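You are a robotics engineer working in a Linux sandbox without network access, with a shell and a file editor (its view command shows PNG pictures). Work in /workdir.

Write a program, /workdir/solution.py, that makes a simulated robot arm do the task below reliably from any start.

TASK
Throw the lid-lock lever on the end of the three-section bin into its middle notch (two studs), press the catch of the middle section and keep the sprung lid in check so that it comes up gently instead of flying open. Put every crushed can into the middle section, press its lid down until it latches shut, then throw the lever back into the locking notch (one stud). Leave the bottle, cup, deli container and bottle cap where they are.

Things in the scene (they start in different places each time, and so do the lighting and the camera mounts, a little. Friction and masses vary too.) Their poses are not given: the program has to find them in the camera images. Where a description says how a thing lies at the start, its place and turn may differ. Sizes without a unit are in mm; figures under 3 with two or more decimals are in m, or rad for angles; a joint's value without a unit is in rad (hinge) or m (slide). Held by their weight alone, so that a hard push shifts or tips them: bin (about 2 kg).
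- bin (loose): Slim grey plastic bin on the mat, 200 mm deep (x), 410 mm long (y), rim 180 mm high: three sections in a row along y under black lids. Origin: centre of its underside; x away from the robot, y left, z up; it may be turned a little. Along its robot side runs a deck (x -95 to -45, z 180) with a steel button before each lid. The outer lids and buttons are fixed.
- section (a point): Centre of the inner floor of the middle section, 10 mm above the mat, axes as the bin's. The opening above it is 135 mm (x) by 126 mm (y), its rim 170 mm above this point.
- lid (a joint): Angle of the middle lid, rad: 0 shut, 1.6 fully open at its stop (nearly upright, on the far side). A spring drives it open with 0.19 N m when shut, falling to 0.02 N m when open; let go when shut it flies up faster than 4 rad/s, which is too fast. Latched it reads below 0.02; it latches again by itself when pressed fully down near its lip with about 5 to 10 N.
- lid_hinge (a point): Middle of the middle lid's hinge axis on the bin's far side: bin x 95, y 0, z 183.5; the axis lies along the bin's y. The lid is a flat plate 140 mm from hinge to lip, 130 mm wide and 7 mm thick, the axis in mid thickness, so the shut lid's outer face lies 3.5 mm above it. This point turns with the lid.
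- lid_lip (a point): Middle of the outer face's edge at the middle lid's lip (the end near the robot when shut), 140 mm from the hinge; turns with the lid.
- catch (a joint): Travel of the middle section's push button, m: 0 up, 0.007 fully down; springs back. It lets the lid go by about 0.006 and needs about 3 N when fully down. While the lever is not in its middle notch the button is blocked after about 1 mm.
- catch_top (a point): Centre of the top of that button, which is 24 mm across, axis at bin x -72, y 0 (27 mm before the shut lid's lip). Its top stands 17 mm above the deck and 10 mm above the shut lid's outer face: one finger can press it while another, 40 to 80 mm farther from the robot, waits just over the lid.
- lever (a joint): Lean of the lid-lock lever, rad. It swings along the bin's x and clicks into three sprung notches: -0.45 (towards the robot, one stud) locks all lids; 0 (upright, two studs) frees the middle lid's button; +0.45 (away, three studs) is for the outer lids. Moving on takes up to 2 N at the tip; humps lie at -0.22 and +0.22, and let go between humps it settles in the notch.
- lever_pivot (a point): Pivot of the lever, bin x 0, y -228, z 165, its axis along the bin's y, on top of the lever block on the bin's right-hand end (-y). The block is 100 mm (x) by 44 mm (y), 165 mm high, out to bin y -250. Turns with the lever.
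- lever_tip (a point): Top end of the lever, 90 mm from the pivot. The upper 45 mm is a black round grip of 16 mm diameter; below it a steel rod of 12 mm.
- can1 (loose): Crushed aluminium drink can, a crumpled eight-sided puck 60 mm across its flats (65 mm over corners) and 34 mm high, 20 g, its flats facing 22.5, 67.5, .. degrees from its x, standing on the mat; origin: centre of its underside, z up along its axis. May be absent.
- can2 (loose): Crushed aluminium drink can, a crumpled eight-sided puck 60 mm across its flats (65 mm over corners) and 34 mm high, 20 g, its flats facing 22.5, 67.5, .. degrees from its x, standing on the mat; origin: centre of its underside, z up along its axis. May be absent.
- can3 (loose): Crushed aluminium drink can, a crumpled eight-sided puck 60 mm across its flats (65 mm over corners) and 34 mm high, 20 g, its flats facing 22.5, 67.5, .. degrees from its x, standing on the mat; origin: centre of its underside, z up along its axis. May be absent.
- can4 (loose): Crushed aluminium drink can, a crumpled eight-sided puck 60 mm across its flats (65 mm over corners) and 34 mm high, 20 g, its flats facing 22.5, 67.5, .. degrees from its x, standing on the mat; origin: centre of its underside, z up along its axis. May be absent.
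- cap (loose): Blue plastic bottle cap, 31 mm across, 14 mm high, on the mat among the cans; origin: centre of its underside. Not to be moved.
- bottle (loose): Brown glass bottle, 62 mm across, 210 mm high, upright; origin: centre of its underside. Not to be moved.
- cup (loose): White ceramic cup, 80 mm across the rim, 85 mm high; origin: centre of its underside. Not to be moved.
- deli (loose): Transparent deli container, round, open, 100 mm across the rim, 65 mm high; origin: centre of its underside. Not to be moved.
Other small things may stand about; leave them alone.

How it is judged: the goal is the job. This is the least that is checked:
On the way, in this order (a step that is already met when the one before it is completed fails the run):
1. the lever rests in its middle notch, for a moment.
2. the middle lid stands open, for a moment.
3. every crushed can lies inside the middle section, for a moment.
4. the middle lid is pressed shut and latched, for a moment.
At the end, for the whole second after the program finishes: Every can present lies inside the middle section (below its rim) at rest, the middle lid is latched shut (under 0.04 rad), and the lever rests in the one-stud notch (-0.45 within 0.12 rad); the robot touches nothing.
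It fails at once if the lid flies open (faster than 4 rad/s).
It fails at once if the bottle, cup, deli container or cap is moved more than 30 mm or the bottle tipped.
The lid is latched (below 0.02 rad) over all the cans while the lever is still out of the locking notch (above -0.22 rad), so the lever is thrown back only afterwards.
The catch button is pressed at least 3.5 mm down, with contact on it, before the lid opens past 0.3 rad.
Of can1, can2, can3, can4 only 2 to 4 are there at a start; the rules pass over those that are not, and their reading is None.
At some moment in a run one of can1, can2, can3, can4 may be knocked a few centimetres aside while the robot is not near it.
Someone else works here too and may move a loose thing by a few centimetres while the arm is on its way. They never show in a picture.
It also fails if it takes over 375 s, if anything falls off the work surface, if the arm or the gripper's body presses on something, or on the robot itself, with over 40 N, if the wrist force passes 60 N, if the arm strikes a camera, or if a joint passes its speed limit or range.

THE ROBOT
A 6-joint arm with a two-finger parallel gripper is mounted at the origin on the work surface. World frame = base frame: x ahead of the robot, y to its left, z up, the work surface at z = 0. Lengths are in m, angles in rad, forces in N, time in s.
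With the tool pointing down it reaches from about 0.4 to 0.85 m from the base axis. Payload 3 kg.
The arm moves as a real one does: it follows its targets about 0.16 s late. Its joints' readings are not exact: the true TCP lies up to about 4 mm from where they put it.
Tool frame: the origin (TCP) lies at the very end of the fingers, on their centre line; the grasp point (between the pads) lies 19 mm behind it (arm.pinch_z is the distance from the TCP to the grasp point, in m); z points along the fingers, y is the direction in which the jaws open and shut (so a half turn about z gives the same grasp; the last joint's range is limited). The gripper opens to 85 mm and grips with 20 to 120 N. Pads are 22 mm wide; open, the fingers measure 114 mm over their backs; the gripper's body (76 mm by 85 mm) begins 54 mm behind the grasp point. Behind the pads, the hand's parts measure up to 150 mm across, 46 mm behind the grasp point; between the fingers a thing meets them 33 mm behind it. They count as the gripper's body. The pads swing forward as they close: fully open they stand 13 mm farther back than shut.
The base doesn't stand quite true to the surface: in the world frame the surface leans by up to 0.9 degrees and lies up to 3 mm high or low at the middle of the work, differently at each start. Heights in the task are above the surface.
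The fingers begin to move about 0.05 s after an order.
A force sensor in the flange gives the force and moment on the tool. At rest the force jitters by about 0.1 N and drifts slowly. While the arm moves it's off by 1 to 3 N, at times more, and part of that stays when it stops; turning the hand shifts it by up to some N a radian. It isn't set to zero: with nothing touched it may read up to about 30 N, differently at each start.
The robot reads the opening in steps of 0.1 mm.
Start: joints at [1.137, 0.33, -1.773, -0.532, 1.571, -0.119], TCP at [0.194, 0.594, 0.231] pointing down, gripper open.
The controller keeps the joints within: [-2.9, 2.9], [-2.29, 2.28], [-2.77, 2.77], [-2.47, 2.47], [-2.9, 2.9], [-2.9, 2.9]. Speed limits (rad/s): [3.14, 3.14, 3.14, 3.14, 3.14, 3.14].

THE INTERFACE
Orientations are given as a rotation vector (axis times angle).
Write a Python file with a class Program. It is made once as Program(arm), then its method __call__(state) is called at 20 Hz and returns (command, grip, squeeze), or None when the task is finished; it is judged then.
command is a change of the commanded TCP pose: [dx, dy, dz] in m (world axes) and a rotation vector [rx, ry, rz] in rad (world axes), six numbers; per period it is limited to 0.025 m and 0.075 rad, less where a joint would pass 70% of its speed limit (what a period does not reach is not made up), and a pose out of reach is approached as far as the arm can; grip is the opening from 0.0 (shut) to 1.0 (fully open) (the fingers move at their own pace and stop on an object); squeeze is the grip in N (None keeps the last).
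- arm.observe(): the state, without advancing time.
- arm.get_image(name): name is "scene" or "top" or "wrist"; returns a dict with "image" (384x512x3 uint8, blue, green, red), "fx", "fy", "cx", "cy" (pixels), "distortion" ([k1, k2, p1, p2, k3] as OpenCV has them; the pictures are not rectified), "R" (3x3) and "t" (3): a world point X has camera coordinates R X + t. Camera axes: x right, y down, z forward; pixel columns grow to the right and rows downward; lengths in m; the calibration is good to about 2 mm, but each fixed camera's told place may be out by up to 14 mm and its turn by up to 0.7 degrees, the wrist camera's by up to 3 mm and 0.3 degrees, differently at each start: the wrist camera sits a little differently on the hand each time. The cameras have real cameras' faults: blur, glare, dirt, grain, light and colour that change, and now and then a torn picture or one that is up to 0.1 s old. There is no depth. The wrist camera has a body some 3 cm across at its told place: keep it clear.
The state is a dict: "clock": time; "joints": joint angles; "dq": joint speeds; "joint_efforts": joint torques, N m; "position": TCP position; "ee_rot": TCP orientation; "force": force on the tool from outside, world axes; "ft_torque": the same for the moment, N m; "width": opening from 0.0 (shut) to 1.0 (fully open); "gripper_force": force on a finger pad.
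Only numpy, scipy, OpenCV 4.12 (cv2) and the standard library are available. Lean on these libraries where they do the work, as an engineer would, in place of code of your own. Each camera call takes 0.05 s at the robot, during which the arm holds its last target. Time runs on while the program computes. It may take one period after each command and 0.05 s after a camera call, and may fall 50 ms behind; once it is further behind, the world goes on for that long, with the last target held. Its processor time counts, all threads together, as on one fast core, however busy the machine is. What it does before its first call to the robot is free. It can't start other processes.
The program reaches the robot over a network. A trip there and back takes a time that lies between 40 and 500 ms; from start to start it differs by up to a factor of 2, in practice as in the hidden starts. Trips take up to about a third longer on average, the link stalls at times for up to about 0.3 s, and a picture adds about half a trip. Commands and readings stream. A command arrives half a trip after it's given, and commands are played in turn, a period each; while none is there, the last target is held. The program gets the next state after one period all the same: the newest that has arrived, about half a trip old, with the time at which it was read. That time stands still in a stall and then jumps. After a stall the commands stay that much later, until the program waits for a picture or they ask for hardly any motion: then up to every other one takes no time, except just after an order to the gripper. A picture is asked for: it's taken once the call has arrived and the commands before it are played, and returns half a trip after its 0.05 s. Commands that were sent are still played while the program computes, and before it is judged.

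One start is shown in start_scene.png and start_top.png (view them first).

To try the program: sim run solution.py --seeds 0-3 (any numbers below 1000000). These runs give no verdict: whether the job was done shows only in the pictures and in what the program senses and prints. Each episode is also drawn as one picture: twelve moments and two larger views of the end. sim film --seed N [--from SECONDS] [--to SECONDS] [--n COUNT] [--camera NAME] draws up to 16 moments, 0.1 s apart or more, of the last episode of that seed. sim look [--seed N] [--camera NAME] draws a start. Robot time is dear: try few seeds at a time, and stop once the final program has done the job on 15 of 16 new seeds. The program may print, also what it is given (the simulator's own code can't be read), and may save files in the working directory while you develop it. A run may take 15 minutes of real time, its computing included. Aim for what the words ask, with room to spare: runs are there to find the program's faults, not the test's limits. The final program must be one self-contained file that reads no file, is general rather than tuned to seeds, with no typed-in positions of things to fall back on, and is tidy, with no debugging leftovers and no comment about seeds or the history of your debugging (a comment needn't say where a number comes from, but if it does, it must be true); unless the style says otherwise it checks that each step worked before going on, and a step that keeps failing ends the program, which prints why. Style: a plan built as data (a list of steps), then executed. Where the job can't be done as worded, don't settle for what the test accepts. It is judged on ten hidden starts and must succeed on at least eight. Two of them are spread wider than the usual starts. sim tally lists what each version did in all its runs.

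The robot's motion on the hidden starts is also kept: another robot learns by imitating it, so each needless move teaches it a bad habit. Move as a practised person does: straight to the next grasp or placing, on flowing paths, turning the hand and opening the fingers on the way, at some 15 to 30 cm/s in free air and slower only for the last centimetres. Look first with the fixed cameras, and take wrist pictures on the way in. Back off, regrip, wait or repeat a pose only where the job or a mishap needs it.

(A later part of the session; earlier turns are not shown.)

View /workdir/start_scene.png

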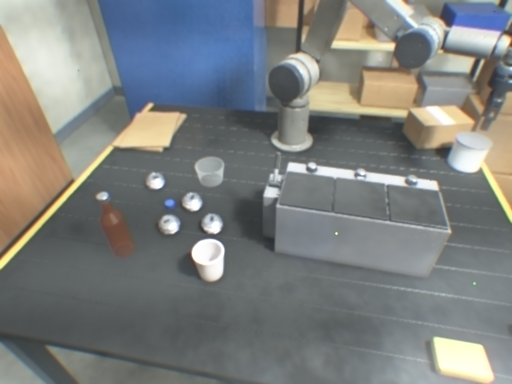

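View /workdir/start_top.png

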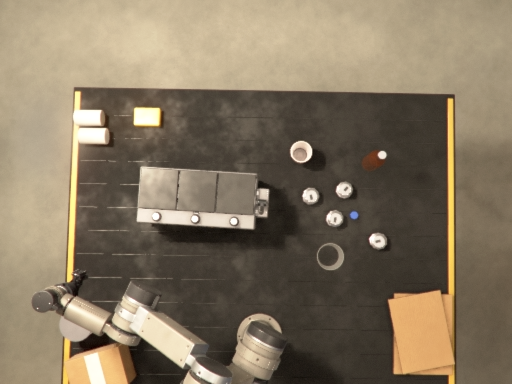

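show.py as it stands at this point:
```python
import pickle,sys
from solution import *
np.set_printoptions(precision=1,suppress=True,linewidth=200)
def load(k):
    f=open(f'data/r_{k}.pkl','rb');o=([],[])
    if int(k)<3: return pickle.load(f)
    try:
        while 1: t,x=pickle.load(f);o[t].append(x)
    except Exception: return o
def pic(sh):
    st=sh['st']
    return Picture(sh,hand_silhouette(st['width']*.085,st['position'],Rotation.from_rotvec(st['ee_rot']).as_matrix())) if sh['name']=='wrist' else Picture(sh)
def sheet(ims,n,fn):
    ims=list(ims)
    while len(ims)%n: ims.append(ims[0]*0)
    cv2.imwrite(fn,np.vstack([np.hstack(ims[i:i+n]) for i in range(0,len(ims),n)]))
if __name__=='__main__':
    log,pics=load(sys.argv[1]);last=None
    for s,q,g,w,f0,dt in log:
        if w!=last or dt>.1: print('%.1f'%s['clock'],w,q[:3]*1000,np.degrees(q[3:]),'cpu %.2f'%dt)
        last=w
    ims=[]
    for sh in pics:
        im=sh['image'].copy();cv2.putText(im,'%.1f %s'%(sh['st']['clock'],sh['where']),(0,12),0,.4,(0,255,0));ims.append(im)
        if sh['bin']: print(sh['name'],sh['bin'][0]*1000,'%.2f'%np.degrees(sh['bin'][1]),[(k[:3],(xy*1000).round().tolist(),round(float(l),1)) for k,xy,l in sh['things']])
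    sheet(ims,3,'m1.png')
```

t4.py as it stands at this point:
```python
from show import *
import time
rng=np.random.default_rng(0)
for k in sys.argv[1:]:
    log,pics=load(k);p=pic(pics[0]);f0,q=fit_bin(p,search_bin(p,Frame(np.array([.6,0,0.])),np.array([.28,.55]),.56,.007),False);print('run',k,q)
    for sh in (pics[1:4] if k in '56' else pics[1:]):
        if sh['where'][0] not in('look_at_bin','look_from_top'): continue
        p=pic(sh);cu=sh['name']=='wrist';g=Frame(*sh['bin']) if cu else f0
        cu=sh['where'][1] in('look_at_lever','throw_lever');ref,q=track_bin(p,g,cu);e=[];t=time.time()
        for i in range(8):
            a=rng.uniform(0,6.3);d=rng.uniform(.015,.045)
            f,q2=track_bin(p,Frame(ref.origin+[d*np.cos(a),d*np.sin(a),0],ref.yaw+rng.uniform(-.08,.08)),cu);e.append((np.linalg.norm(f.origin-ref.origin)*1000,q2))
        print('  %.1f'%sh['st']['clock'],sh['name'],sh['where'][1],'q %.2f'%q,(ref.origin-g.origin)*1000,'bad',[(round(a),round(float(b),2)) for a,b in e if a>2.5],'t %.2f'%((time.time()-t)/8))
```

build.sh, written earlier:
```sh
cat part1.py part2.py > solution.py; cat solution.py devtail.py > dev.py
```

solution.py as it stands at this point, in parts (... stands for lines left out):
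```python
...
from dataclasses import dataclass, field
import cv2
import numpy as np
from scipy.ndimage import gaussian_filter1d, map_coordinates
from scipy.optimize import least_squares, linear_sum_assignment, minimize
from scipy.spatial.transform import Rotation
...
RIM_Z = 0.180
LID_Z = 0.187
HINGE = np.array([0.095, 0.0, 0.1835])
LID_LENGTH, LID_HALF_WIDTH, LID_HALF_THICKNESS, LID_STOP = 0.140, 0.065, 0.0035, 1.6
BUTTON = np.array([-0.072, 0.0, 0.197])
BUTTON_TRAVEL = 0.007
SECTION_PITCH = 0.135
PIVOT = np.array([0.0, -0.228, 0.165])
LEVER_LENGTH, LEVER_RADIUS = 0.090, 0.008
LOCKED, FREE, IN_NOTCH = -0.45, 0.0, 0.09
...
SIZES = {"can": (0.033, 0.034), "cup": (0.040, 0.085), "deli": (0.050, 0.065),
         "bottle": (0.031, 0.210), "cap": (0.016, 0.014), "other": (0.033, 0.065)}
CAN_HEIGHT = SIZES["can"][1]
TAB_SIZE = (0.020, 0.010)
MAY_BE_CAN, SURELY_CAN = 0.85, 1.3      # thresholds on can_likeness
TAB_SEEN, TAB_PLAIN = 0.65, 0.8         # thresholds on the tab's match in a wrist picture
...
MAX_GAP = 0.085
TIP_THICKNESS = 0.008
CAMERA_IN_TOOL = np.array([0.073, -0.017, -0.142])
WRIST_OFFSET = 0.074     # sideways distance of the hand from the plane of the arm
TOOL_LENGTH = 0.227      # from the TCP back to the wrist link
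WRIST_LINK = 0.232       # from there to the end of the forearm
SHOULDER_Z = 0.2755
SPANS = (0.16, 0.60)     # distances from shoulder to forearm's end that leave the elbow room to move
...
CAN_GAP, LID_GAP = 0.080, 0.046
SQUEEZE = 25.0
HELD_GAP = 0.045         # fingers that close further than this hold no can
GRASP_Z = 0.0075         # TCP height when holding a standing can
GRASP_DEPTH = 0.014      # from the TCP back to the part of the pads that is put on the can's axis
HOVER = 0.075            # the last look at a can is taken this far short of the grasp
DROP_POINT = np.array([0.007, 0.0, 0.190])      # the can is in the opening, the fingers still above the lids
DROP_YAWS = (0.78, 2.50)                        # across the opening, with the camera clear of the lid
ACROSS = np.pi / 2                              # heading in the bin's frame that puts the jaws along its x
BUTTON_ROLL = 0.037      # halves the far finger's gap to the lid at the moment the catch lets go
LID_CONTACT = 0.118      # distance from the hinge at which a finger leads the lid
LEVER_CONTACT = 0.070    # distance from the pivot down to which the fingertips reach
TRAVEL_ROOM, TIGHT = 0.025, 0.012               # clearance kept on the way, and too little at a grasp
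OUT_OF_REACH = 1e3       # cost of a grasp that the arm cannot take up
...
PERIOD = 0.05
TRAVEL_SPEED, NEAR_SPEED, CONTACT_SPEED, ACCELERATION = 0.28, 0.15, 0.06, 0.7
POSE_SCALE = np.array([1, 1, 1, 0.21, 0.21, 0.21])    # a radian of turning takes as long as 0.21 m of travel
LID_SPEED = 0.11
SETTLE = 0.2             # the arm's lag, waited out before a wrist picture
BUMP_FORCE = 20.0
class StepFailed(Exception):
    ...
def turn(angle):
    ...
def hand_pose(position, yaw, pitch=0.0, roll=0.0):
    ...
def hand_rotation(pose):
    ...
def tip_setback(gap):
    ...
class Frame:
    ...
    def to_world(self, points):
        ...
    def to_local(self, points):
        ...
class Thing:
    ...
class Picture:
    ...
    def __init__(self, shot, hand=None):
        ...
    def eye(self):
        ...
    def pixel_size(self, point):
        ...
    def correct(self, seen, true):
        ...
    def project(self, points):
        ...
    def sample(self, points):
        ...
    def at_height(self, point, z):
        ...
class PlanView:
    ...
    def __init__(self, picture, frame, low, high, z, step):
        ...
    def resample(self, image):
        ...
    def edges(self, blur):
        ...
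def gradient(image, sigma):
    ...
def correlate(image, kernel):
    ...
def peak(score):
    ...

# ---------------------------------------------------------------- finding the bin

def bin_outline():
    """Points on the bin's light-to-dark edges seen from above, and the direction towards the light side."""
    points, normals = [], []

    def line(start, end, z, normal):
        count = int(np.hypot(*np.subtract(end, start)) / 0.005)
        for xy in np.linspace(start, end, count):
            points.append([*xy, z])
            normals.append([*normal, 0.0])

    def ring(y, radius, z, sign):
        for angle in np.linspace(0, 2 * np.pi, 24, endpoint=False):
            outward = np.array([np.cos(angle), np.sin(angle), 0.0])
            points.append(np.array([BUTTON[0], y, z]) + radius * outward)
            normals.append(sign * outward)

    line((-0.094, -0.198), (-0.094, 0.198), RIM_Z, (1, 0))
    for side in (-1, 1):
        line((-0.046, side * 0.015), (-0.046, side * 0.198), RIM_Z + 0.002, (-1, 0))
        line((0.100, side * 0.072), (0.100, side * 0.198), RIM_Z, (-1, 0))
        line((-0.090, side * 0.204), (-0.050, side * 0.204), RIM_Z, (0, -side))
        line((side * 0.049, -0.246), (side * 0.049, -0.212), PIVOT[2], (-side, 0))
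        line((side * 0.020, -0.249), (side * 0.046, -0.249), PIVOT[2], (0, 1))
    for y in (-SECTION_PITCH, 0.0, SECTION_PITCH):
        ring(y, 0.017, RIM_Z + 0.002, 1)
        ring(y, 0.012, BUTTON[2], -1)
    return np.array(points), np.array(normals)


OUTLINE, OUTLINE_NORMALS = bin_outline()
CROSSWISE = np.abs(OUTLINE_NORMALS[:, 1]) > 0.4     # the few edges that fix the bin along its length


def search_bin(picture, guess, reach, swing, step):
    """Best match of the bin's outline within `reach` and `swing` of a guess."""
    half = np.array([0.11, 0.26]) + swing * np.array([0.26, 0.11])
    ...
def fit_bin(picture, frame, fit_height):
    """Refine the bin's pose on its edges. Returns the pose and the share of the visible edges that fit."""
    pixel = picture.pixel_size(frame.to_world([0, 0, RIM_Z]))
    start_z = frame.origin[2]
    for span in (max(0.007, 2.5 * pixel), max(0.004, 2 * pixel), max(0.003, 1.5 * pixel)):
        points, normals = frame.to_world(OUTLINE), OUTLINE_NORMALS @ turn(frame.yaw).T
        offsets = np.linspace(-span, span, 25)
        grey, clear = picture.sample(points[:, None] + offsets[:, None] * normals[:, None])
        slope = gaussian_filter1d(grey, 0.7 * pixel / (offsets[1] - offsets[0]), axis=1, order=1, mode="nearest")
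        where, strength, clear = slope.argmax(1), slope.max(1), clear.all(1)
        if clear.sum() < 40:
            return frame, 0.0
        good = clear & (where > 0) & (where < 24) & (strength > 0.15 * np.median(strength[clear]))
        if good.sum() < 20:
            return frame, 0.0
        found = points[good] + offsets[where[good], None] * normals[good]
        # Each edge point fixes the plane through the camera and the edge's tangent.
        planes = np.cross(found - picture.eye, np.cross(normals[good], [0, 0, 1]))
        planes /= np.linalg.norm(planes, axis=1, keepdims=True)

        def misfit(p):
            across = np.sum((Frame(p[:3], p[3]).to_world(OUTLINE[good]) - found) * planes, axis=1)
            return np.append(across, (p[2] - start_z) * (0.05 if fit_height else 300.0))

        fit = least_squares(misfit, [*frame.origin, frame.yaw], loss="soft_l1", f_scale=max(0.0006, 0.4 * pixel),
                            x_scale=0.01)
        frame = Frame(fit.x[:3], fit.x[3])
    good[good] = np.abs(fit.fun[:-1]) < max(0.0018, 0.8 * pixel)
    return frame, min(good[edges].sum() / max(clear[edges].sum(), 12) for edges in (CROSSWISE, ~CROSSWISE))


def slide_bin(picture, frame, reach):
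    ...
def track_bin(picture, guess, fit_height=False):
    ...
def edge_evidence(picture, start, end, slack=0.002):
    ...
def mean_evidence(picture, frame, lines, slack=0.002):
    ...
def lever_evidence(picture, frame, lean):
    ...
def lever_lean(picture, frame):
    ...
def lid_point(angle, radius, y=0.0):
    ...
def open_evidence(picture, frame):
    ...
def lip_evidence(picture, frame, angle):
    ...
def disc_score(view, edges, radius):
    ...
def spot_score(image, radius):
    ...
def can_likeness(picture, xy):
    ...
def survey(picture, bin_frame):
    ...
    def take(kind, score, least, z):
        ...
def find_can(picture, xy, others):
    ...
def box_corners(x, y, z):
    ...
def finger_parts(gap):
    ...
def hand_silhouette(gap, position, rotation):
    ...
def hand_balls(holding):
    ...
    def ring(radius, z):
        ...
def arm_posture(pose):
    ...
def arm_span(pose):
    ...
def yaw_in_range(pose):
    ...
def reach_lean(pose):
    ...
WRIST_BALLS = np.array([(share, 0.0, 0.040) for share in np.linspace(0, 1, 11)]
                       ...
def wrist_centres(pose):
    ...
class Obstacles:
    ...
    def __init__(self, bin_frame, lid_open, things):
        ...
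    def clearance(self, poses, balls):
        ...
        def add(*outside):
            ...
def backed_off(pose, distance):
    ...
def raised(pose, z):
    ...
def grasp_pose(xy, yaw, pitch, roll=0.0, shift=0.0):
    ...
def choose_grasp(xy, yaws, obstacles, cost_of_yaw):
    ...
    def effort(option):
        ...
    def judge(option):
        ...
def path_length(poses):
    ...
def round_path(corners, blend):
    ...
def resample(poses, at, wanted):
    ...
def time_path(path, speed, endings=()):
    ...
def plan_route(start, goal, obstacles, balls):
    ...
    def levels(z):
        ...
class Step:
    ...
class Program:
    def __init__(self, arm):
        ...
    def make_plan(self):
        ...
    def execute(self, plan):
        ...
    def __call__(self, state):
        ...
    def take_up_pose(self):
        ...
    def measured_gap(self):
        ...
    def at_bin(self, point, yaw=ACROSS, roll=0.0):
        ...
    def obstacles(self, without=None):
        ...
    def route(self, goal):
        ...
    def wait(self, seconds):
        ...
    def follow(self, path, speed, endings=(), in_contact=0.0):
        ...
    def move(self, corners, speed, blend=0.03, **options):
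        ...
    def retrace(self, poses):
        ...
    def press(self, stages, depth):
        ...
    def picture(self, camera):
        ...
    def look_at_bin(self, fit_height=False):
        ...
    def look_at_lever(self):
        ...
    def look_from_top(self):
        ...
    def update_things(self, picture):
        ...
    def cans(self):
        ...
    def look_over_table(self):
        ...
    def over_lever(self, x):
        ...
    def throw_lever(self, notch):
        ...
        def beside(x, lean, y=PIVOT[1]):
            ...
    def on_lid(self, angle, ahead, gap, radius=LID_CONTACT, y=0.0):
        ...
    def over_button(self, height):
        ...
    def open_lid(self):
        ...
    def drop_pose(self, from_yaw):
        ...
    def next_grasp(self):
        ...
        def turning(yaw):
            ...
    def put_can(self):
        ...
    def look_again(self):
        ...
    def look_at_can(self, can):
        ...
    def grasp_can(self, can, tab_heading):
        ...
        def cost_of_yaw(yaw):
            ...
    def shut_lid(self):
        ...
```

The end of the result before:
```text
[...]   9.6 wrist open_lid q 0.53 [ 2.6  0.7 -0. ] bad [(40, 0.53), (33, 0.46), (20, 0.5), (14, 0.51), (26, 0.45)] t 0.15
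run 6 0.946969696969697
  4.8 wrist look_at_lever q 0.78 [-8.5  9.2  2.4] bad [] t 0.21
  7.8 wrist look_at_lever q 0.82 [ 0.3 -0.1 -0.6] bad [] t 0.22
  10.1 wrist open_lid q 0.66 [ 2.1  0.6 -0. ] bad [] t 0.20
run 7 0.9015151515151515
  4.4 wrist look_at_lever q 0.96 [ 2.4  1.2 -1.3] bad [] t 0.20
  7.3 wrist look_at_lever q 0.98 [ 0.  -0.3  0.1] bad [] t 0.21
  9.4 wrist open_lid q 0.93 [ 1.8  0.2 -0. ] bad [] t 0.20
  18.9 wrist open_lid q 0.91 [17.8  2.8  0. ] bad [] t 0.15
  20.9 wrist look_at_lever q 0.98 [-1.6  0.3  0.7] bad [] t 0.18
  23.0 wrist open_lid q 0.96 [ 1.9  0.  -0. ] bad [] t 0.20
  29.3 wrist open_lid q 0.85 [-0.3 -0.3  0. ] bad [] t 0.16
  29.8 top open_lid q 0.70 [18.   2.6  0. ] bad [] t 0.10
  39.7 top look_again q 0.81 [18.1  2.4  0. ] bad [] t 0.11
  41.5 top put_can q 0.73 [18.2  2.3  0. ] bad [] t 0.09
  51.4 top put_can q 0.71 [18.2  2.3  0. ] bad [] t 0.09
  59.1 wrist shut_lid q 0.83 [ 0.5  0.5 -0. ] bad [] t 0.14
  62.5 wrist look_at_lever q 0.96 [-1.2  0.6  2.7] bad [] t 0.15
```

```bash
cd /workdir; cat > t9.py <<'E'
from show import *
O,N=OUTLINE,OUTLINE_NORMALS
cls={'front':(abs(O[:,0]+.094)<1e-6)&(N[:,0]==1),'inner':(abs(O[:,0]+.046)<1e-6)&(N[:,0]==-1)&(O[:,2]>.18),'far':O[:,0]>.099,'end':abs(abs(O[:,1])-.204)<1e-6,'blkside':(O[:,2]<.17)&(N[:,1]==0),'blkend':(O[:,2]<.17)&(N[:,1]==1),'top':O[:,2]>.19}
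cls['collar']=~np.any(list(cls.values()),0)
print(' '*26,*['%-13s'%k for k in cls])
for k in sys.argv[1:]:
    log,pics=load(k)
    for sh in (pics[1:4] if k in '56' else pics[1:]):
        if sh['where'][0]!='look_at_bin':continue
        p=pic(sh);f,q=track_bin(p,Frame(*sh['bin']),'lever' in sh['where'][1])
        off=np.linspace(-.004,.004,33);g,c=p.sample(f.to_world(O[:,None]+off[:,None]*N[:,None]));s=gaussian_filter1d(g,2,axis=1,order=1,mode='nearest');w=off[s.argmax(1)]*1000;c=c.all(1)
        print('%2s %5.1f %-12.12s %.2f'%(k,sh['st']['clock'],sh['where'][1],q),*['%5.1f/%3.1f(%2d)'%(np.median(w[m&c]),np.std(w[m&c]),(m&c).sum()) if (m&c).sum()>2 else ' '*13 for m in cls.values()])
E
python3 t9.py 1 4 5 6 7
```

```text
                           front         inner         far           end           blkside       blkend        top           collar       
 1   4.5 throw_lever  0.94   0.0/0.1(26)   1.0/0.3(25)  -0.3/0.1(25)   1.0/0.6( 7)  -0.3/0.3(12)   0.7/1.3( 7)   0.4/0.6(24)   0.0/0.6(24)
 1   7.6 throw_lever  1.00   0.3/0.2(25)   0.7/0.4(24)  -0.3/0.1(24)   0.7/0.3( 7)  -0.3/0.2(12)   0.3/0.6( 6)   0.5/0.6(24)   0.3/1.1(24)
 1  16.7 open_lid     0.90   0.3/0.2(57)   0.5/1.2(45)   0.3/0.3(33)                 0.0/1.3( 6)                 0.5/1.4(48)   0.4/1.0(48)
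 1  55.8 shut_lid     0.88   0.3/0.6(42)   0.5/1.2(30)   0.0/0.1(11)                                             0.6/1.5(24)   0.7/1.3(29)
 1  59.4 throw_lever  0.96   0.0/0.2(24)   1.3/0.9(23)  -0.3/0.2(23)   1.0/0.6( 7)   0.0/0.8(12)   1.3/0.6( 6)   0.5/0.6(24)   0.0/1.0(24)
 4   4.2 look_at_leve 0.92   0.0/0.1(27)   0.5/0.7(26)  -0.3/0.2(25)   0.3/0.6( 7)   0.0/0.8(10)   1.7/1.4( 7)   0.6/0.4(24)   0.0/0.8(24)
 4   7.2 look_at_leve 0.94   0.0/0.4(25)   1.1/0.9(24)  -0.3/0.3(24)   0.0/0.8( 7)   0.0/0.6(12)   0.4/0.8( 6)   0.9/0.4(24)   0.3/0.9(24)
 4   9.8 look_at_leve 0.96   0.0/0.4(25)   0.0/0.8(24)  -0.3/0.2(24)   1.3/0.8( 7)  -0.3/1.1(12)   0.6/0.8( 6)   0.7/0.4(24)   0.3/0.4(24)
 4  12.0 open_lid     0.90  -0.3/0.2(27)  -0.3/0.5(33)                                                           0.6/0.6(14)   0.7/1.2(21)
 4  16.4 open_lid     0.89   0.5/1.2(57)   0.5/0.2(46)   0.3/0.4(33)                -0.4/1.3( 6)                 0.7/1.2(48)   0.5/1.6(48)
 4  18.4 look_at_leve 0.92   0.0/0.1(25)   0.5/0.9(25)  -0.3/0.2(25)   0.0/0.7( 7)  -0.1/0.9(12)   1.5/0.5( 7)   0.7/0.5(24)   0.0/0.5(24)
 4  20.6 open_lid     0.93   0.0/0.2(27)   0.0/0.5(32)                                                           0.6/0.6(14)   0.5/1.2(19)
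 4  27.3 open_lid     0.91   0.3/1.3(57)   0.5/1.1(46)   0.3/0.5(33)                -0.5/0.9( 6)                 0.7/1.1(48)   0.5/1.6(48)
 4  61.0 shut_lid     0.84   0.0/0.2(42)   0.3/0.5(29)  -2.3/0.2(11)                                             1.3/0.4(24)   0.5/1.2(31)
 4  64.5 look_at_leve 0.90   0.0/0.2(25)   0.5/0.6(24)  -0.3/0.2(24)   0.0/0.7( 7)   0.4/0.7(12)   1.9/0.7( 6)   0.6/0.4(24)   0.0/0.7(24)
 5   4.5 look_at_leve 0.70   0.3/0.1(25)   3.0/0.2(24)  -0.7/0.9(24)   0.0/0.1( 7)   0.0/0.6(12)   1.1/1.7(10)   0.9/0.6(24)  -0.3/0.3(24)
 5   7.4 look_at_leve 0.73   0.5/0.2(25)   3.0/0.2(24)  -0.5/1.1(24)   0.0/0.2( 7)   0.0/0.4(12)   0.8/1.2( 6)   0.9/0.5(24)   0.0/0.3(24)
 5   9.6 open_lid     0.53   0.5/0.8(27)   2.3/1.0(33)                                                           0.0/0.9(15)   0.9/1.2(18)
 6   4.8 look_at_leve 0.78   0.0/1.0(24)   3.5/1.5(23)  -0.3/0.9(23)   0.3/0.2( 7)   0.7/0.7(12)   0.9/1.6(10)   0.5/0.3(24)  -0.3/0.3(24)
 6   7.8 look_at_leve 0.82   0.3/0.7(25)   3.6/1.1(24)  -0.3/0.2(24)   0.0/0.3( 7)   0.0/0.6(12)   0.5/0.6( 6)   0.7/0.3(24)   0.0/0.8(24)
 6  10.1 open_lid     0.66   0.3/0.7(27)   3.5/1.6(33)                                                           0.3/0.6(14)   0.5/1.3(19)
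 7   4.4 look_at_leve 0.96   0.0/0.1(25)   1.0/0.2(24)  -0.3/0.1(24)  -0.5/0.6( 7)  -0.3/0.3(12)   0.4/1.2(10)   0.5/0.7(24)  -0.1/0.8(24)
 7   7.3 look_at_leve 0.98   0.3/0.2(25)   1.0/0.9(24)   0.0/0.1(24)  -0.5/0.2( 7)  -0.5/0.3(12)   0.5/0.8( 6)   0.5/1.0(24)   0.0/1.1(24)
 7   9.4 open_lid     0.93   0.3/0.2(27)   0.7/0.5(33)                                                           0.0/0.7(14)   1.0/1.0(19)
 7  18.9 open_lid     0.91   0.0/0.3(55)   1.0/0.4(40)  -1.0/0.2(17)                -0.7/1.0( 6)  -0.3/2.0( 3)   0.5/1.0(47)   0.3/0.9(48)
 7  20.9 look_at_leve 0.98   0.0/0.1(25)   1.0/0.2(24)  -0.1/0.1(24)  -0.5/0.1( 7)  -0.3/0.2(12)   0.0/0.7( 7)   0.5/0.7(24)   0.0/0.9(24)
 7  23.0 open_lid     0.96   0.3/0.1(27)   0.7/0.5(32)                                                           0.0/0.7(15)   0.9/1.3(18)
 7  29.3 open_lid     0.85  -0.3/0.6(57)   1.0/0.8(46)  -0.7/0.4(33)                -0.7/2.2( 6)                 0.3/1.5(48)   0.5/0.9(48)
 7  59.1 shut_lid     0.83   0.5/0.3(39)   0.7/0.6(32)   0.3/0.0( 4)                                             0.6/1.2(24)   0.5/0.8(24)
 7  62.5 look_at_leve 0.96   0.0/0.3(24)   1.0/0.2(24)  -0.3/0.2(24)  -0.3/0.2( 7)   0.0/0.8(12)   0.7/1.4( 7)   0.6/0.7(24)   0.1/1.1(24)
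```

```bash
cd /workdir; python3 - <<'E'
s=open('part1.py').read()
def rep(a,b):
    global s
    assert a in s,a
    s=s.replace(a,b)
rep("line((-0.046, side * 0.015), (-0.046, side * 0.198), RIM_Z + 0.002, (-1, 0))","line((-0.0478, side * 0.015), (-0.0478, side * 0.198), RIM_Z + 0.002, (-1, 0), weight=0.4)  # shadows shift it")
rep("points, normals = [], []","points, normals, weights = [], [], []")
rep("def line(start, end, z, normal):","def line(start, end, z, normal, weight=1.0):")
rep("            normals.append([*normal, 0.0])\n","            normals.append([*normal, 0.0])\n            weights.append(weight)\n")
rep("            normals.append(sign * outward)\n","            normals.append(sign * outward)\n            weights.append(1.0)\n")
rep("return np.array(points), np.array(normals)","return np.array(points), np.array(normals), np.array(weights)")
rep("OUTLINE, OUTLINE_NORMALS = ","OUTLINE, OUTLINE_NORMALS, OUTLINE_WEIGHTS = ")
rep("seen from above, and the direction towards the light side.","seen from above, the way to the light side, and their weights.")
rep("planes /= np.linalg.norm(planes, axis=1, keepdims=True)","planes *= (OUTLINE_WEIGHTS[good] / np.linalg.norm(planes, axis=1))[:, None]")
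rep("max(0.004, 2 * pixel), max(0.003, 1.5 * pixel)","max(0.0045, 2 * pixel), max(0.0035, 1.5 * pixel)")
rep("ring(y, 0.012, BUTTON[2], -1)","ring(y, 0.0115, BUTTON[2], -1)")
open('part1.py','w').write(s)
E
sh build.sh; python3 t4.py 1 5 6 7;  sim run dev.py --seeds 7;  sim run dev.py --seeds 27; python3 checks.py 8 9
```

```text
run 1 0.6893939393939394
  4.5 wrist throw_lever q 0.94 [-15.4  -5.9  -0.4] bad [] t 0.16
  7.6 wrist throw_lever q 1.00 [ 0.4 -0.2 -0.4] bad [] t 0.15
  16.7 wrist open_lid q 0.90 [ 3.1  0.1 -0. ] bad [] t 0.17
  17.2 top open_lid q 0.53 [ 0.1 -0.1  0. ] bad [] t 0.15
  26.5 top put_can q 0.67 [-19.  -10.6   0. ] bad [] t 0.15
  36.8 top put_can q 0.60 [-18.9 -10.7   0. ] bad [] t 0.12
  47.8 top put_can q 0.61 [-18.8 -10.9   0. ] bad [] t 0.14
  55.8 wrist shut_lid q 0.88 [ 0.8  0.6 -0. ] bad [] t 0.21
  59.4 wrist throw_lever q 0.98 [-2.6 -0.1  1.8] bad [] t 0.16
run 5 0.9393939393939394
  4.5 wrist look_at_lever q 0.94 [-5.4  2.   2.4] bad [] t 0.18
  7.4 wrist look_at_lever q 0.96 [ 0.6 -0.7 -0.5] bad [] t 0.25
  9.6 wrist open_lid q 0.93 [3.4 1.  0. ] bad [] t 0.18
run 6 0.9393939393939394
  4.8 wrist look_at_lever q 0.92 [-9.   9.7  2.2] bad [] t 0.15
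  7.8 wrist look_at_lever q 0.96 [ 0.4 -0.2 -0.6] bad [] t 0.18
  10.1 wrist open_lid q 0.90 [ 2.4  1.  -0. ] bad [] t 0.18
run 7 0.9242424242424242
  4.4 wrist look_at_lever q 0.96 [ 2.9  1.1 -1.6] bad [] t 0.16
  7.3 wrist look_at_lever q 0.98 [ 0.5 -0.4 -0.1] bad [] t 0.14
  9.4 wrist open_lid q 0.96 [2.7 1.1 0. ] bad [(33, 0.76)] t 0.14
  18.9 wrist open_lid q 0.91 [18.2  2.7  0. ] bad [] t 0.16
  20.9 wrist look_at_lever q 0.98 [-1.   0.1  0.6] bad [] t 0.19
  23.0 wrist open_lid q 0.96 [2.8 1.  0. ] bad [] t 0.17
  29.3 wrist open_lid q 0.85 [ 0.  -0.2  0. ] bad [] t 0.15
  29.8 top open_lid q 0.71 [17.9  2.7  0. ] bad [] t 0.11
  39.7 top look_again q 0.83 [18.   2.5  0. ] bad [] t 0.10
  41.5 top put_can q 0.74 [18.1  2.3  0. ] bad [] t 0.14
  51.4 top put_can q 0.72 [18.1  2.3  0. ] bad [] t 0.12
  59.1 wrist shut_lid q 0.92 [ 1.   0.4 -0. ] bad [(39, 0.75)] t 0.18
  62.5 wrist look_at_lever q 0.94 [-0.5  0.5  2.4] bad [] t 0.16
seed 7: ran (48.85 s, 1.4 s of it while the program computed)
  peaks (forces smoothed over 0.04 s; joint_speed as a share of its limit): {'wrist_N': 27.87, 'joint_speed': 0.35}; upsets: ['can1 knocked at 28.1 s']
  printed:
    log 8
    2 cans are in, the lid is latched and the lever is in its locking notch.
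seed 7 drawn, picture: /workdir/pics/film_12_7.png
1 run
seed 27: ran (72.07 s, 1.8 s of it while the program computed)
  peaks (forces smoothed over 0.04 s; joint_speed as a share of its limit): {'wrist_N': 17.5, 'joint_speed': 0.49}; upsets: ['can1 was moved 32 mm at 6.4 s']
  printed:
    log 9
    4 cans are in, the lid is latched and the lever is in its locking notch.
seed 27 drawn, picture: /workdir/pics/film_13_27.png
1 run
run 8 T 46.9
  4.5 look_at_lever q 0.94 0.94 d [-5.7  1.9  2.3] 0.17 z 2.3 lever -0.45 ev 0.66
  7.4 look_at_lever q 0.96 0.96 d [ 0.1 -0.3 -0.6] 0.09 z 1.8 lever 0.00 ev 0.77
  9.5 open_lid q 0.85 0.85 d [2.9 1.3 0. ] 0.27 z 1.8 open 0.47 null 0.52
  16.5 open_lid q 0.85 0.85 d [-0.1 -2.2 -0. ] -0.22 z 1.8 open 0.76 null 0.27
  16.9 top q 0.74 [ 2.9 -0.7  0. ] -0.31
  20.7 can can top like 2.44 (array([-11. ,   2.5]), 'tab 0.92 like 2.07')
  26.4 top q 0.73 [ 3.  -0.8  0. ] -0.31
  30.4 can can top like 2.51 (array([-8., -5.]), 'tab 0.83 like 3.95')
  36.2 top q 0.72 [ 2.9 -0.9  0. ] -0.33
  43.9 shut_lid q 0.89 0.89 d [0.2 0.8 0. ] 0.23 z 1.8 lip 0.84 0.22
  47.3 look_at_lever q 0.94 0.94 d [-2.9  0.5  1. ] -0.48 z 2.7 lever -0.45 ev 0.67
   open_lid/press n 55 Fmax 15.4 travel 8.1;   shut_lid/press n 33 Fmax 17.6 travel 12.4;   throw_lever n 174 Fmax 14.1 travel -55.7;   put_can n 334 Fmax 28.4 travel 155.8;
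   widths ['59.1', '61.4']
run 9 T 70.0
  4.8 look_at_lever q 0.90 0.90 d [-9.6  9.4  2.5] 0.70 z 2.5 lever -0.47 ev 0.79
  7.8 look_at_lever q 0.96 0.96 d [ 0.9 -0.4 -0.7] -0.19 z 1.8 lever -0.02 ev 0.80
  10.1 open_lid q 0.89 0.89 d [ 2.4  1.1 -0. ] 0.09 z 1.8 open 0.47 null 0.47
  16.9 open_lid q 0.89 0.89 d [ 0.7 -1.1 -0. ] -0.15 z 1.8 open 0.67 null 0.25
  17.4 top q 0.76 [ 5.5 -9.2  0. ] -0.31
  20.5 can can top like 2.92 (array([-11.,   4.]), 'tab 0.95 like 2.45')
  31.8 top q 0.67 [ 5.4 -9.5  0. ] -0.43
  35.2 can can top like 2.75 (array([-8.,  1.]), 'tab 0.93 like 1.85')
  39.9 top q 0.68 [ 5.3 -9.4  0. ] -0.43
  44.0 can can top like 2.47 (array([-9.5, -2. ]), 'tab 0.97 like 2.13')
  49.4 top q 0.69 [ 5.3 -9.4  0. ] -0.43
  53.6 can can top like 2.21 (array([-11.,   4.]), 'tab 0.94 like 1.78')
  59.5 top q 0.68 [ 5.4 -9.4  0. ] -0.43
  67.1 shut_lid q 0.86 0.86 d [-0.5 -0.2  0. ] -0.15 z 1.8 lip 0.85 0.21
  70.6 look_at_lever q 0.93 0.93 d [-2.2  0.2  1.1] -0.34 z 2.9 lever -0.45 ev 0.80
   open_lid/press n 51 Fmax 16.4 travel 7.4;   shut_lid/press n 33 Fmax 17.6 travel 11.0;   throw_lever n 176 Fmax 17.1 travel -55.7;   put_can n 736 Fmax 25.8 travel 155.8;
   widths ['59.3', '59.3', '59.3', '59.3']
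```

```bash
cd /workdir; python3 show.py 9 | grep -v "^top\|^wrist" | sed -n 9,24p; python3 show.py 8 | grep -v "^top\|^wrist" | sed -n 9,24p; python3 - <<'E'
from show import *
for k in (8,9):
    log,_=load(k)
    for s,q,g,w,f0,dt in log:
        if np.linalg.norm(s['force']-f0)>9 and 'press' not in w: print(k,'%.2f'%s['clock'],w,q[:3]*1000,s['position']*1000,s['force']-f0,'%.1f'%(s['width']*85))
E
```

View /workdir/pics/film_12_7.png

```text
10.5 open_lid/press [500.4 134.  195.9] [87.8  0.   2.1] cpu 0.00
13.0 open_lid/move/follow [500.4 134.  188.9] [87.8  0.   2.1] cpu 0.00
16.1 open_lid/look_at_bin/wait [593.4  80.4 347.3] [87.8  0.   0. ] cpu 0.00
16.3 put_can/follow [593.5  80.4 347.6] [87.9 -0.   0. ] cpu 0.36
19.8 put_can/look_at_can/wait [ 699.8 -102.8   75.6] [132.8 -34.4   0. ] cpu 0.00
20.0 put_can/grasp_can/follow [ 699.8 -102.8   75.9] [132.8 -34.4   0. ] cpu 0.28
27.4 put_can/grasp_can/wait [659.6 -68.2  13.7] [-42.5  34.4   0. ] cpu 0.00
27.6 put_can/follow [659.6 -68.2  14. ] [-42.5  34.4   0. ] cpu 0.12
31.2 put_can/wait [553.1 130.8 191.8] [42.4  0.   0. ] cpu 0.12
31.9 put_can/follow [553.1 130.8 192.1] [42.4 -0.   0. ] cpu 0.30
34.4 put_can/look_at_can/wait [ 415.6 -176.    83.2] [ 57.4 -11.5   0. ] cpu 0.00
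34.6 put_can/grasp_can/follow [ 415.5 -176.    83. ] [ 57.3 -11.5   0. ] cpu 0.19
36.4 put_can/grasp_can/wait [ 416.1 -162.9    9.7] [ 42.5 -11.5   0. ] cpu 0.00
36.7 put_can/follow [ 416.1 -162.9   10. ] [ 42.5 -11.5   0. ] cpu 0.05
39.4 put_can/wait [553.1 130.8 191.8] [42.4  0.   0. ] cpu 0.15
40.1 put_can/follow [553.1 130.8 192.1] [42.4  0.   0. ] cpu 0.35
10.0 open_lid/press [440.5 118.  195.9] [82.8  0.   2.1] cpu 0.00
12.7 open_lid/move/follow [440.5 118.  188.1] [82.8  0.   2.1] cpu 0.00
15.8 open_lid/look_at_bin/wait [528.5  56.4 347.3] [82.8  0.   0. ] cpu 0.00
16.0 put_can/follow [528.4  56.3 347.6] [82.8  0.   0. ] cpu 0.79
20.0 put_can/look_at_can/wait [ 408.1 -451.5   82.5] [52.8  0.   0. ] cpu 0.00
20.2 put_can/grasp_can/follow [ 408.  -451.5   82.2] [52.8  0.   0. ] cpu 0.19
21.7 put_can/grasp_can/wait [ 397.1 -449.     7.5] [52.5  0.   0. ] cpu 0.00
22.0 put_can/follow [ 397.1 -449.     7.8] [52.5  0.   0. ] cpu 0.12
25.9 put_can/wait [492.  109.2 191.8] [37.2  0.   0. ] cpu 0.02
26.5 put_can/follow [492.  109.2 192.1] [37.2  0.   0. ] cpu 0.68
29.8 put_can/look_at_can/wait [ 672.5 -112.2   83.4] [ 3.4 21.9 -5.7] cpu 0.00
30.0 put_can/grasp_can/follow [ 672.4 -112.3   83.2] [ 3.3 21.9 -5.7] cpu 0.61
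31.8 put_can/grasp_can/wait [ 637.8 -124.8   13.9] [-10.4  20.5  -5.7] cpu 0.00
32.1 put_can/follow [ 637.8 -124.8   14.2] [-10.4  20.5  -5.7] cpu 0.20
35.7 put_can/wait [492.  109.2 191.8] [37.2  0.   0. ] cpu 0.02
36.3 shut_lid/move/follow [492.  109.2 192.1] [37.2  0.   0. ] cpu 0.24
8 5.86 throw_lever/move/follow [ 461.9 -116.   233.8] [ 433.3 -113.6  226.2] [-9.   6.4  8.7] 46.0
8 5.91 throw_lever/move/follow [ 463.  -116.1  234.1] [ 436.5 -114.4  227.4] [-7.   3.9  7.7] 46.0
8 12.77 open_lid/move/follow [440.6 118.  189.2] [440.7 118.3 189.1] [-3.7  0.9  8.3] 46.0
8 12.79 open_lid/move/follow [440.7 118.  191.4] [440.7 118.3 189.1] [-4.1  0.7  8.9] 46.0
8 12.87 open_lid/move/follow [441.  117.9 195.1] [440.7 118.3 189. ] [-5.2  0.8 10.3] 46.0
8 12.91 open_lid/move/follow [441.5 117.9 199.8] [440.8 118.3 189. ] [-5.5  0.7 11.1] 46.0
8 12.94 open_lid/move/follow [442.1 117.8 204.9] [440.8 118.3 189. ] [-5.9  0.5 11.4] 46.0
8 13.02 open_lid/move/follow [443.1 117.6 210.1] [440.8 118.3 189. ] [-6.6  0.4 12.4] 46.0
8 13.06 open_lid/move/follow [444.5 117.5 215.3] [440.8 118.3 188.9] [-7.1  0.5 13. ] 46.0
8 13.12 open_lid/move/follow [446.1 117.3 220.5] [440.8 118.3 188.9] [-7.4  0.4 13.1] 46.0
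8 13.17 open_lid/move/follow [448.  117.  225.6] [440.8 118.3 188.9] [-6.9  0.5 13.7] 46.0
8 13.21 open_lid/move/follow [450.  116.8 230.6] [440.8 118.3 188.9] [-6.2  0.5 14. ] 46.0
8 13.27 open_lid/move/follow [452.4 116.5 235.5] [440.7 118.3 189.1] [-3.2  0.6  9.7] 46.0
8 22.23 put_can/follow [ 397.1 -449.    21.8] [ 397.  -448.5    8.3] [-6.   8.2 24.4] 59.3
8 32.33 put_can/follow [ 637.8 -124.8   28.1] [ 638.5 -124.6   15.3] [-9.9  3.1 22.6] 61.7
8 32.37 put_can/follow [ 637.8 -124.8   35.9] [ 638.5 -124.7   15.3] [-13.    4.2  24.9] 61.7
8 32.42 put_can/follow [ 637.8 -124.8   45.3] [ 638.5 -124.7   15.2] [-13.1   4.4  24.2] 61.7
8 32.47 put_can/follow [ 637.8 -124.8   56.5] [ 638.5 -124.7   15.3] [-13.    4.6  24.1] 61.7
8 32.51 put_can/follow [ 637.8 -124.8   69.3] [ 638.5 -124.7   15.3] [-13.2   4.3  24.1] 61.7
8 32.56 put_can/follow [ 637.8 -124.8   82.9] [ 638.5 -124.6   15.3] [-13.1   4.4  24.1] 61.7
8 32.62 put_can/follow [ 637.8 -124.8   96.8] [ 638.5 -124.7   15.3] [-13.    4.2  24.3] 61.7
8 32.68 put_can/follow [ 637.8 -124.8  110.7] [ 638.6 -124.7   15.5] [-5.9  1.3  9.7] 61.5
8 42.08 shut_lid/move/follow [470.3 112.  179. ] [470.5 112.4 183.5] [-8.4  1.6 10.1] -0.0
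8 42.14 shut_lid/move/follow [470.4 111.9 180.2] [470.5 112.4 183.1] [-8.6  1.7 10.8] -0.0
8 42.18 shut_lid/move/follow [470.7 111.7 182.7] [470.6 112.4 182.8] [-8.6  1.6 11.2] -0.0
8 42.22 shut_lid/move/follow [471.8 110.9 186.4] [470.6 112.4 182.6] [-8.9  1.7 11.3] -0.0
8 42.27 shut_lid/move/follow [473.9 109.3 190.6] [470.6 112.4 182.2] [-9.4  1.6 12.1] -0.0
8 42.33 shut_lid/move/follow [476.8 107.1 194.5] [470.6 112.4 181.7] [-9.9  1.4 12.6] -0.0
8 42.38 shut_lid/move/follow [480.3 104.5 197.6] [470.7 112.4 181.3] [-10.2   1.5  13.2] -0.0
8 42.44 shut_lid/move/follow [484.2 101.6 200.1] [470.7 112.4 180.8] [-10.6   1.9  13.7] -0.0
8 42.49 shut_lid/move/follow [488.2  98.6 202.1] [470.8 112.4 180.6] [-10.6   1.8  13.9] -0.0
8 42.54 shut_lid/move/follow [492.3  95.5 203.8] [470.7 112.4 180.6] [-10.5   1.7  13.9] -0.0
8 42.59 shut_lid/move/follow [496.5  92.4 205.2] [470.7 112.4 180.6] [-10.6   1.8  13.8] -0.0
8 42.64 shut_lid/move/follow [500.7  89.2 206.6] [470.4 112.4 180.4] [-0.7  2.1 14. ] -0.0
8 42.69 shut_lid/move/follow [505.   86.1 207.9] [470.3 112.4 181.6] [-1.5  2.3 12.1] -0.0
8 42.74 shut_lid/move/follow [509.1  82.9 209.3] [470.7 112.4 183.5] [-11.    2.2  10.1] -0.0
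8 42.79 shut_lid/move/follow [513.1  80.  210.6] [471.8 111.9 185.7] [-8.6  4.9  6.1] -0.0
9 6.21 throw_lever/move/follow [542.  -96.6 233.5] [510.  -96.7 225.1] [-11.1   4.5  12.2] 46.1
9 6.26 throw_lever/move/follow [544.  -96.7 233.9] [513.  -97.6 226.3] [-6.3  4.5  7.4] 46.0
9 13.10 open_lid/move/follow [500.5 133.9 189.9] [500.5 134.3 189.9] [-5.5  0.4  9.2] 46.0
9 13.14 open_lid/move/follow [500.6 133.9 192.1] [500.5 134.3 189.8] [-5.6  0.2  9.6] 46.0
9 13.17 open_lid/move/follow [500.9 133.9 195.7] [500.6 134.3 189.8] [-5.8  0.1 10. ] 46.0
9 13.23 open_lid/move/follow [501.4 133.9 200.4] [500.6 134.3 189.8] [-6.1 -0.1 10.8] 46.0
9 13.29 open_lid/move/follow [502.1 133.9 205.5] [500.6 134.3 189.8] [-6.9 -0.1 11.4] 46.0
9 13.32 open_lid/move/follow [503.2 133.8 210.7] [500.6 134.3 189.8] [-7.2 -0.  11.6] 46.0
9 13.39 open_lid/move/follow [504.6 133.8 215.9] [500.6 134.4 189.7] [-7.9 -0.1 12.5] 46.0
9 13.42 open_lid/move/follow [506.2 133.7 221.1] [500.6 134.3 189.7] [-8.  -0.1 12.7] 46.0
9 13.49 open_lid/move/follow [508.1 133.7 226.2] [500.6 134.3 189.7] [-8.4 -0.3 13.4] 46.0
9 13.53 open_lid/move/follow [510.2 133.6 231.1] [500.6 134.3 189.7] [-8.  -0.2 13.5] 46.0
9 13.59 open_lid/move/follow [512.6 133.5 236. ] [500.6 134.3 189.6] [-7.7 -0.1 14.5] 46.0
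9 13.65 open_lid/move/follow [515.1 133.4 240.8] [500.5 134.3 189.9] [-3.7  0.6  9.6] 46.0
9 27.92 put_can/follow [659.6 -68.2  35.8] [659.8 -68.1  14.9] [-5.2 -3.4  7. ] 59.3
9 27.97 put_can/follow [659.6 -68.2  45.4] [659.9 -68.1  14.9] [-10.3  -4.   13.6] 59.3
9 27.99 put_can/follow [659.6 -68.2  56.7] [659.9 -68.1  14.9] [-10.2  -4.5  14.9] 59.3
9 28.05 put_can/follow [659.6 -68.2  69.5] [659.9 -68.2  14.9] [-10.3  -4.8  15.5] 59.3
9 28.11 put_can/follow [659.6 -68.2  83.2] [659.9 -68.2  14.9] [-10.1  -4.9  15.7] 59.3
9 28.17 put_can/follow [659.6 -68.2  97.1] [659.9 -68.2  14.9] [-10.2  -4.8  15.6] 59.3
9 28.21 put_can/follow [659.6 -68.2 111.1] [659.9 -68.2  14.9] [-10.2  -4.8  15.8] 59.3
9 28.25 put_can/follow [659.6 -68.2 125. ] [659.9 -68.1  14.9] [-10.2  -4.8  15.8] 59.3
9 36.96 put_can/follow [ 416.1 -162.9   31.9] [ 414.9 -162.7   10.4] [-9.4  0.1 15.8] 59.3
9 37.01 put_can/follow [ 416.1 -162.9   41.5] [ 415.3 -162.7   10.5] [-4.7 -1.9  8.9] 59.3
9 37.05 put_can/follow [ 416.1 -162.9   52.8] [ 415.5 -162.7   10.5] [-4.3 -1.9  8.7] 59.3
9 37.11 put_can/follow [ 416.1 -162.9   65.6] [ 415.5 -162.7   10.5] [-4.1 -2.2  8.4] 59.3
9 55.36 put_can/follow [ 499.4 -398.4   29.6] [ 498.1 -396.7    7. ] [-4.7  5.3 24.8] 59.4
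9 65.45 shut_lid/move/follow [531.2 131.7 180.4] [531.5 131.9 184.7] [-7.2  1.2 11.1] -0.0
9 65.50 shut_lid/move/follow [531.3 131.7 181.6] [531.5 132.  184.2] [-7.4  1.3 11.9] -0.0
9 65.55 shut_lid/move/follow [531.7 131.4 184. ] [531.5 132.  183.9] [-7.8  1.3 12.6] -0.0
9 65.59 shut_lid/move/follow [532.8 130.7 187.7] [531.5 132.  183.7] [-7.7  1.1 12.9] -0.0
9 65.63 shut_lid/move/follow [535.  129.4 191.9] [531.5 132.  183.5] [-7.9  1.  13. ] -0.0
9 65.70 shut_lid/move/follow [538.2 127.4 195.7] [531.6 132.  183.2] [-8.2  1.1 13.5] -0.0
9 65.75 shut_lid/move/follow [541.9 125.1 198.7] [531.6 132.  183. ] [-8.2  0.8 13.9] -0.0
9 65.79 shut_lid/move/follow [546.  122.6 201.1] [531.6 132.  182.7] [-8.5  0.7 14.2] -0.0
9 65.84 shut_lid/move/follow [550.3 119.9 203. ] [531.7 132.  182.4] [-8.5  0.6 14.7] -0.0
9 65.91 shut_lid/move/follow [554.7 117.2 204.5] [531.7 132.  182.1] [-8.9  0.7 15. ] -0.0
9 65.95 shut_lid/move/follow [559.2 114.5 205.9] [531.7 132.  182.1] [-9.1  0.6 14.8] -0.0
9 66.00 shut_lid/move/follow [563.6 111.7 207.1] [531.7 132.  182.1] [-9.2  0.5 15. ] -0.0
9 66.06 shut_lid/move/follow [568.1 109.  208.4] [531.4 132.  181.7] [-1.4  1.3 14.6] -0.0
9 66.10 shut_lid/move/follow [572.6 106.2 209.6] [531.4 131.9 182.4] [-2.4  1.2 14.2] -0.0
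9 66.14 shut_lid/move/follow [576.8 103.6 210.8] [531.7 132.  183.7] [-11.3   0.6  11.2] -0.0
9 66.20 shut_lid/move/follow [580.  101.6 211.7] [533.  132.  186.1] [-9.6  3.   7.9] -0.0
```

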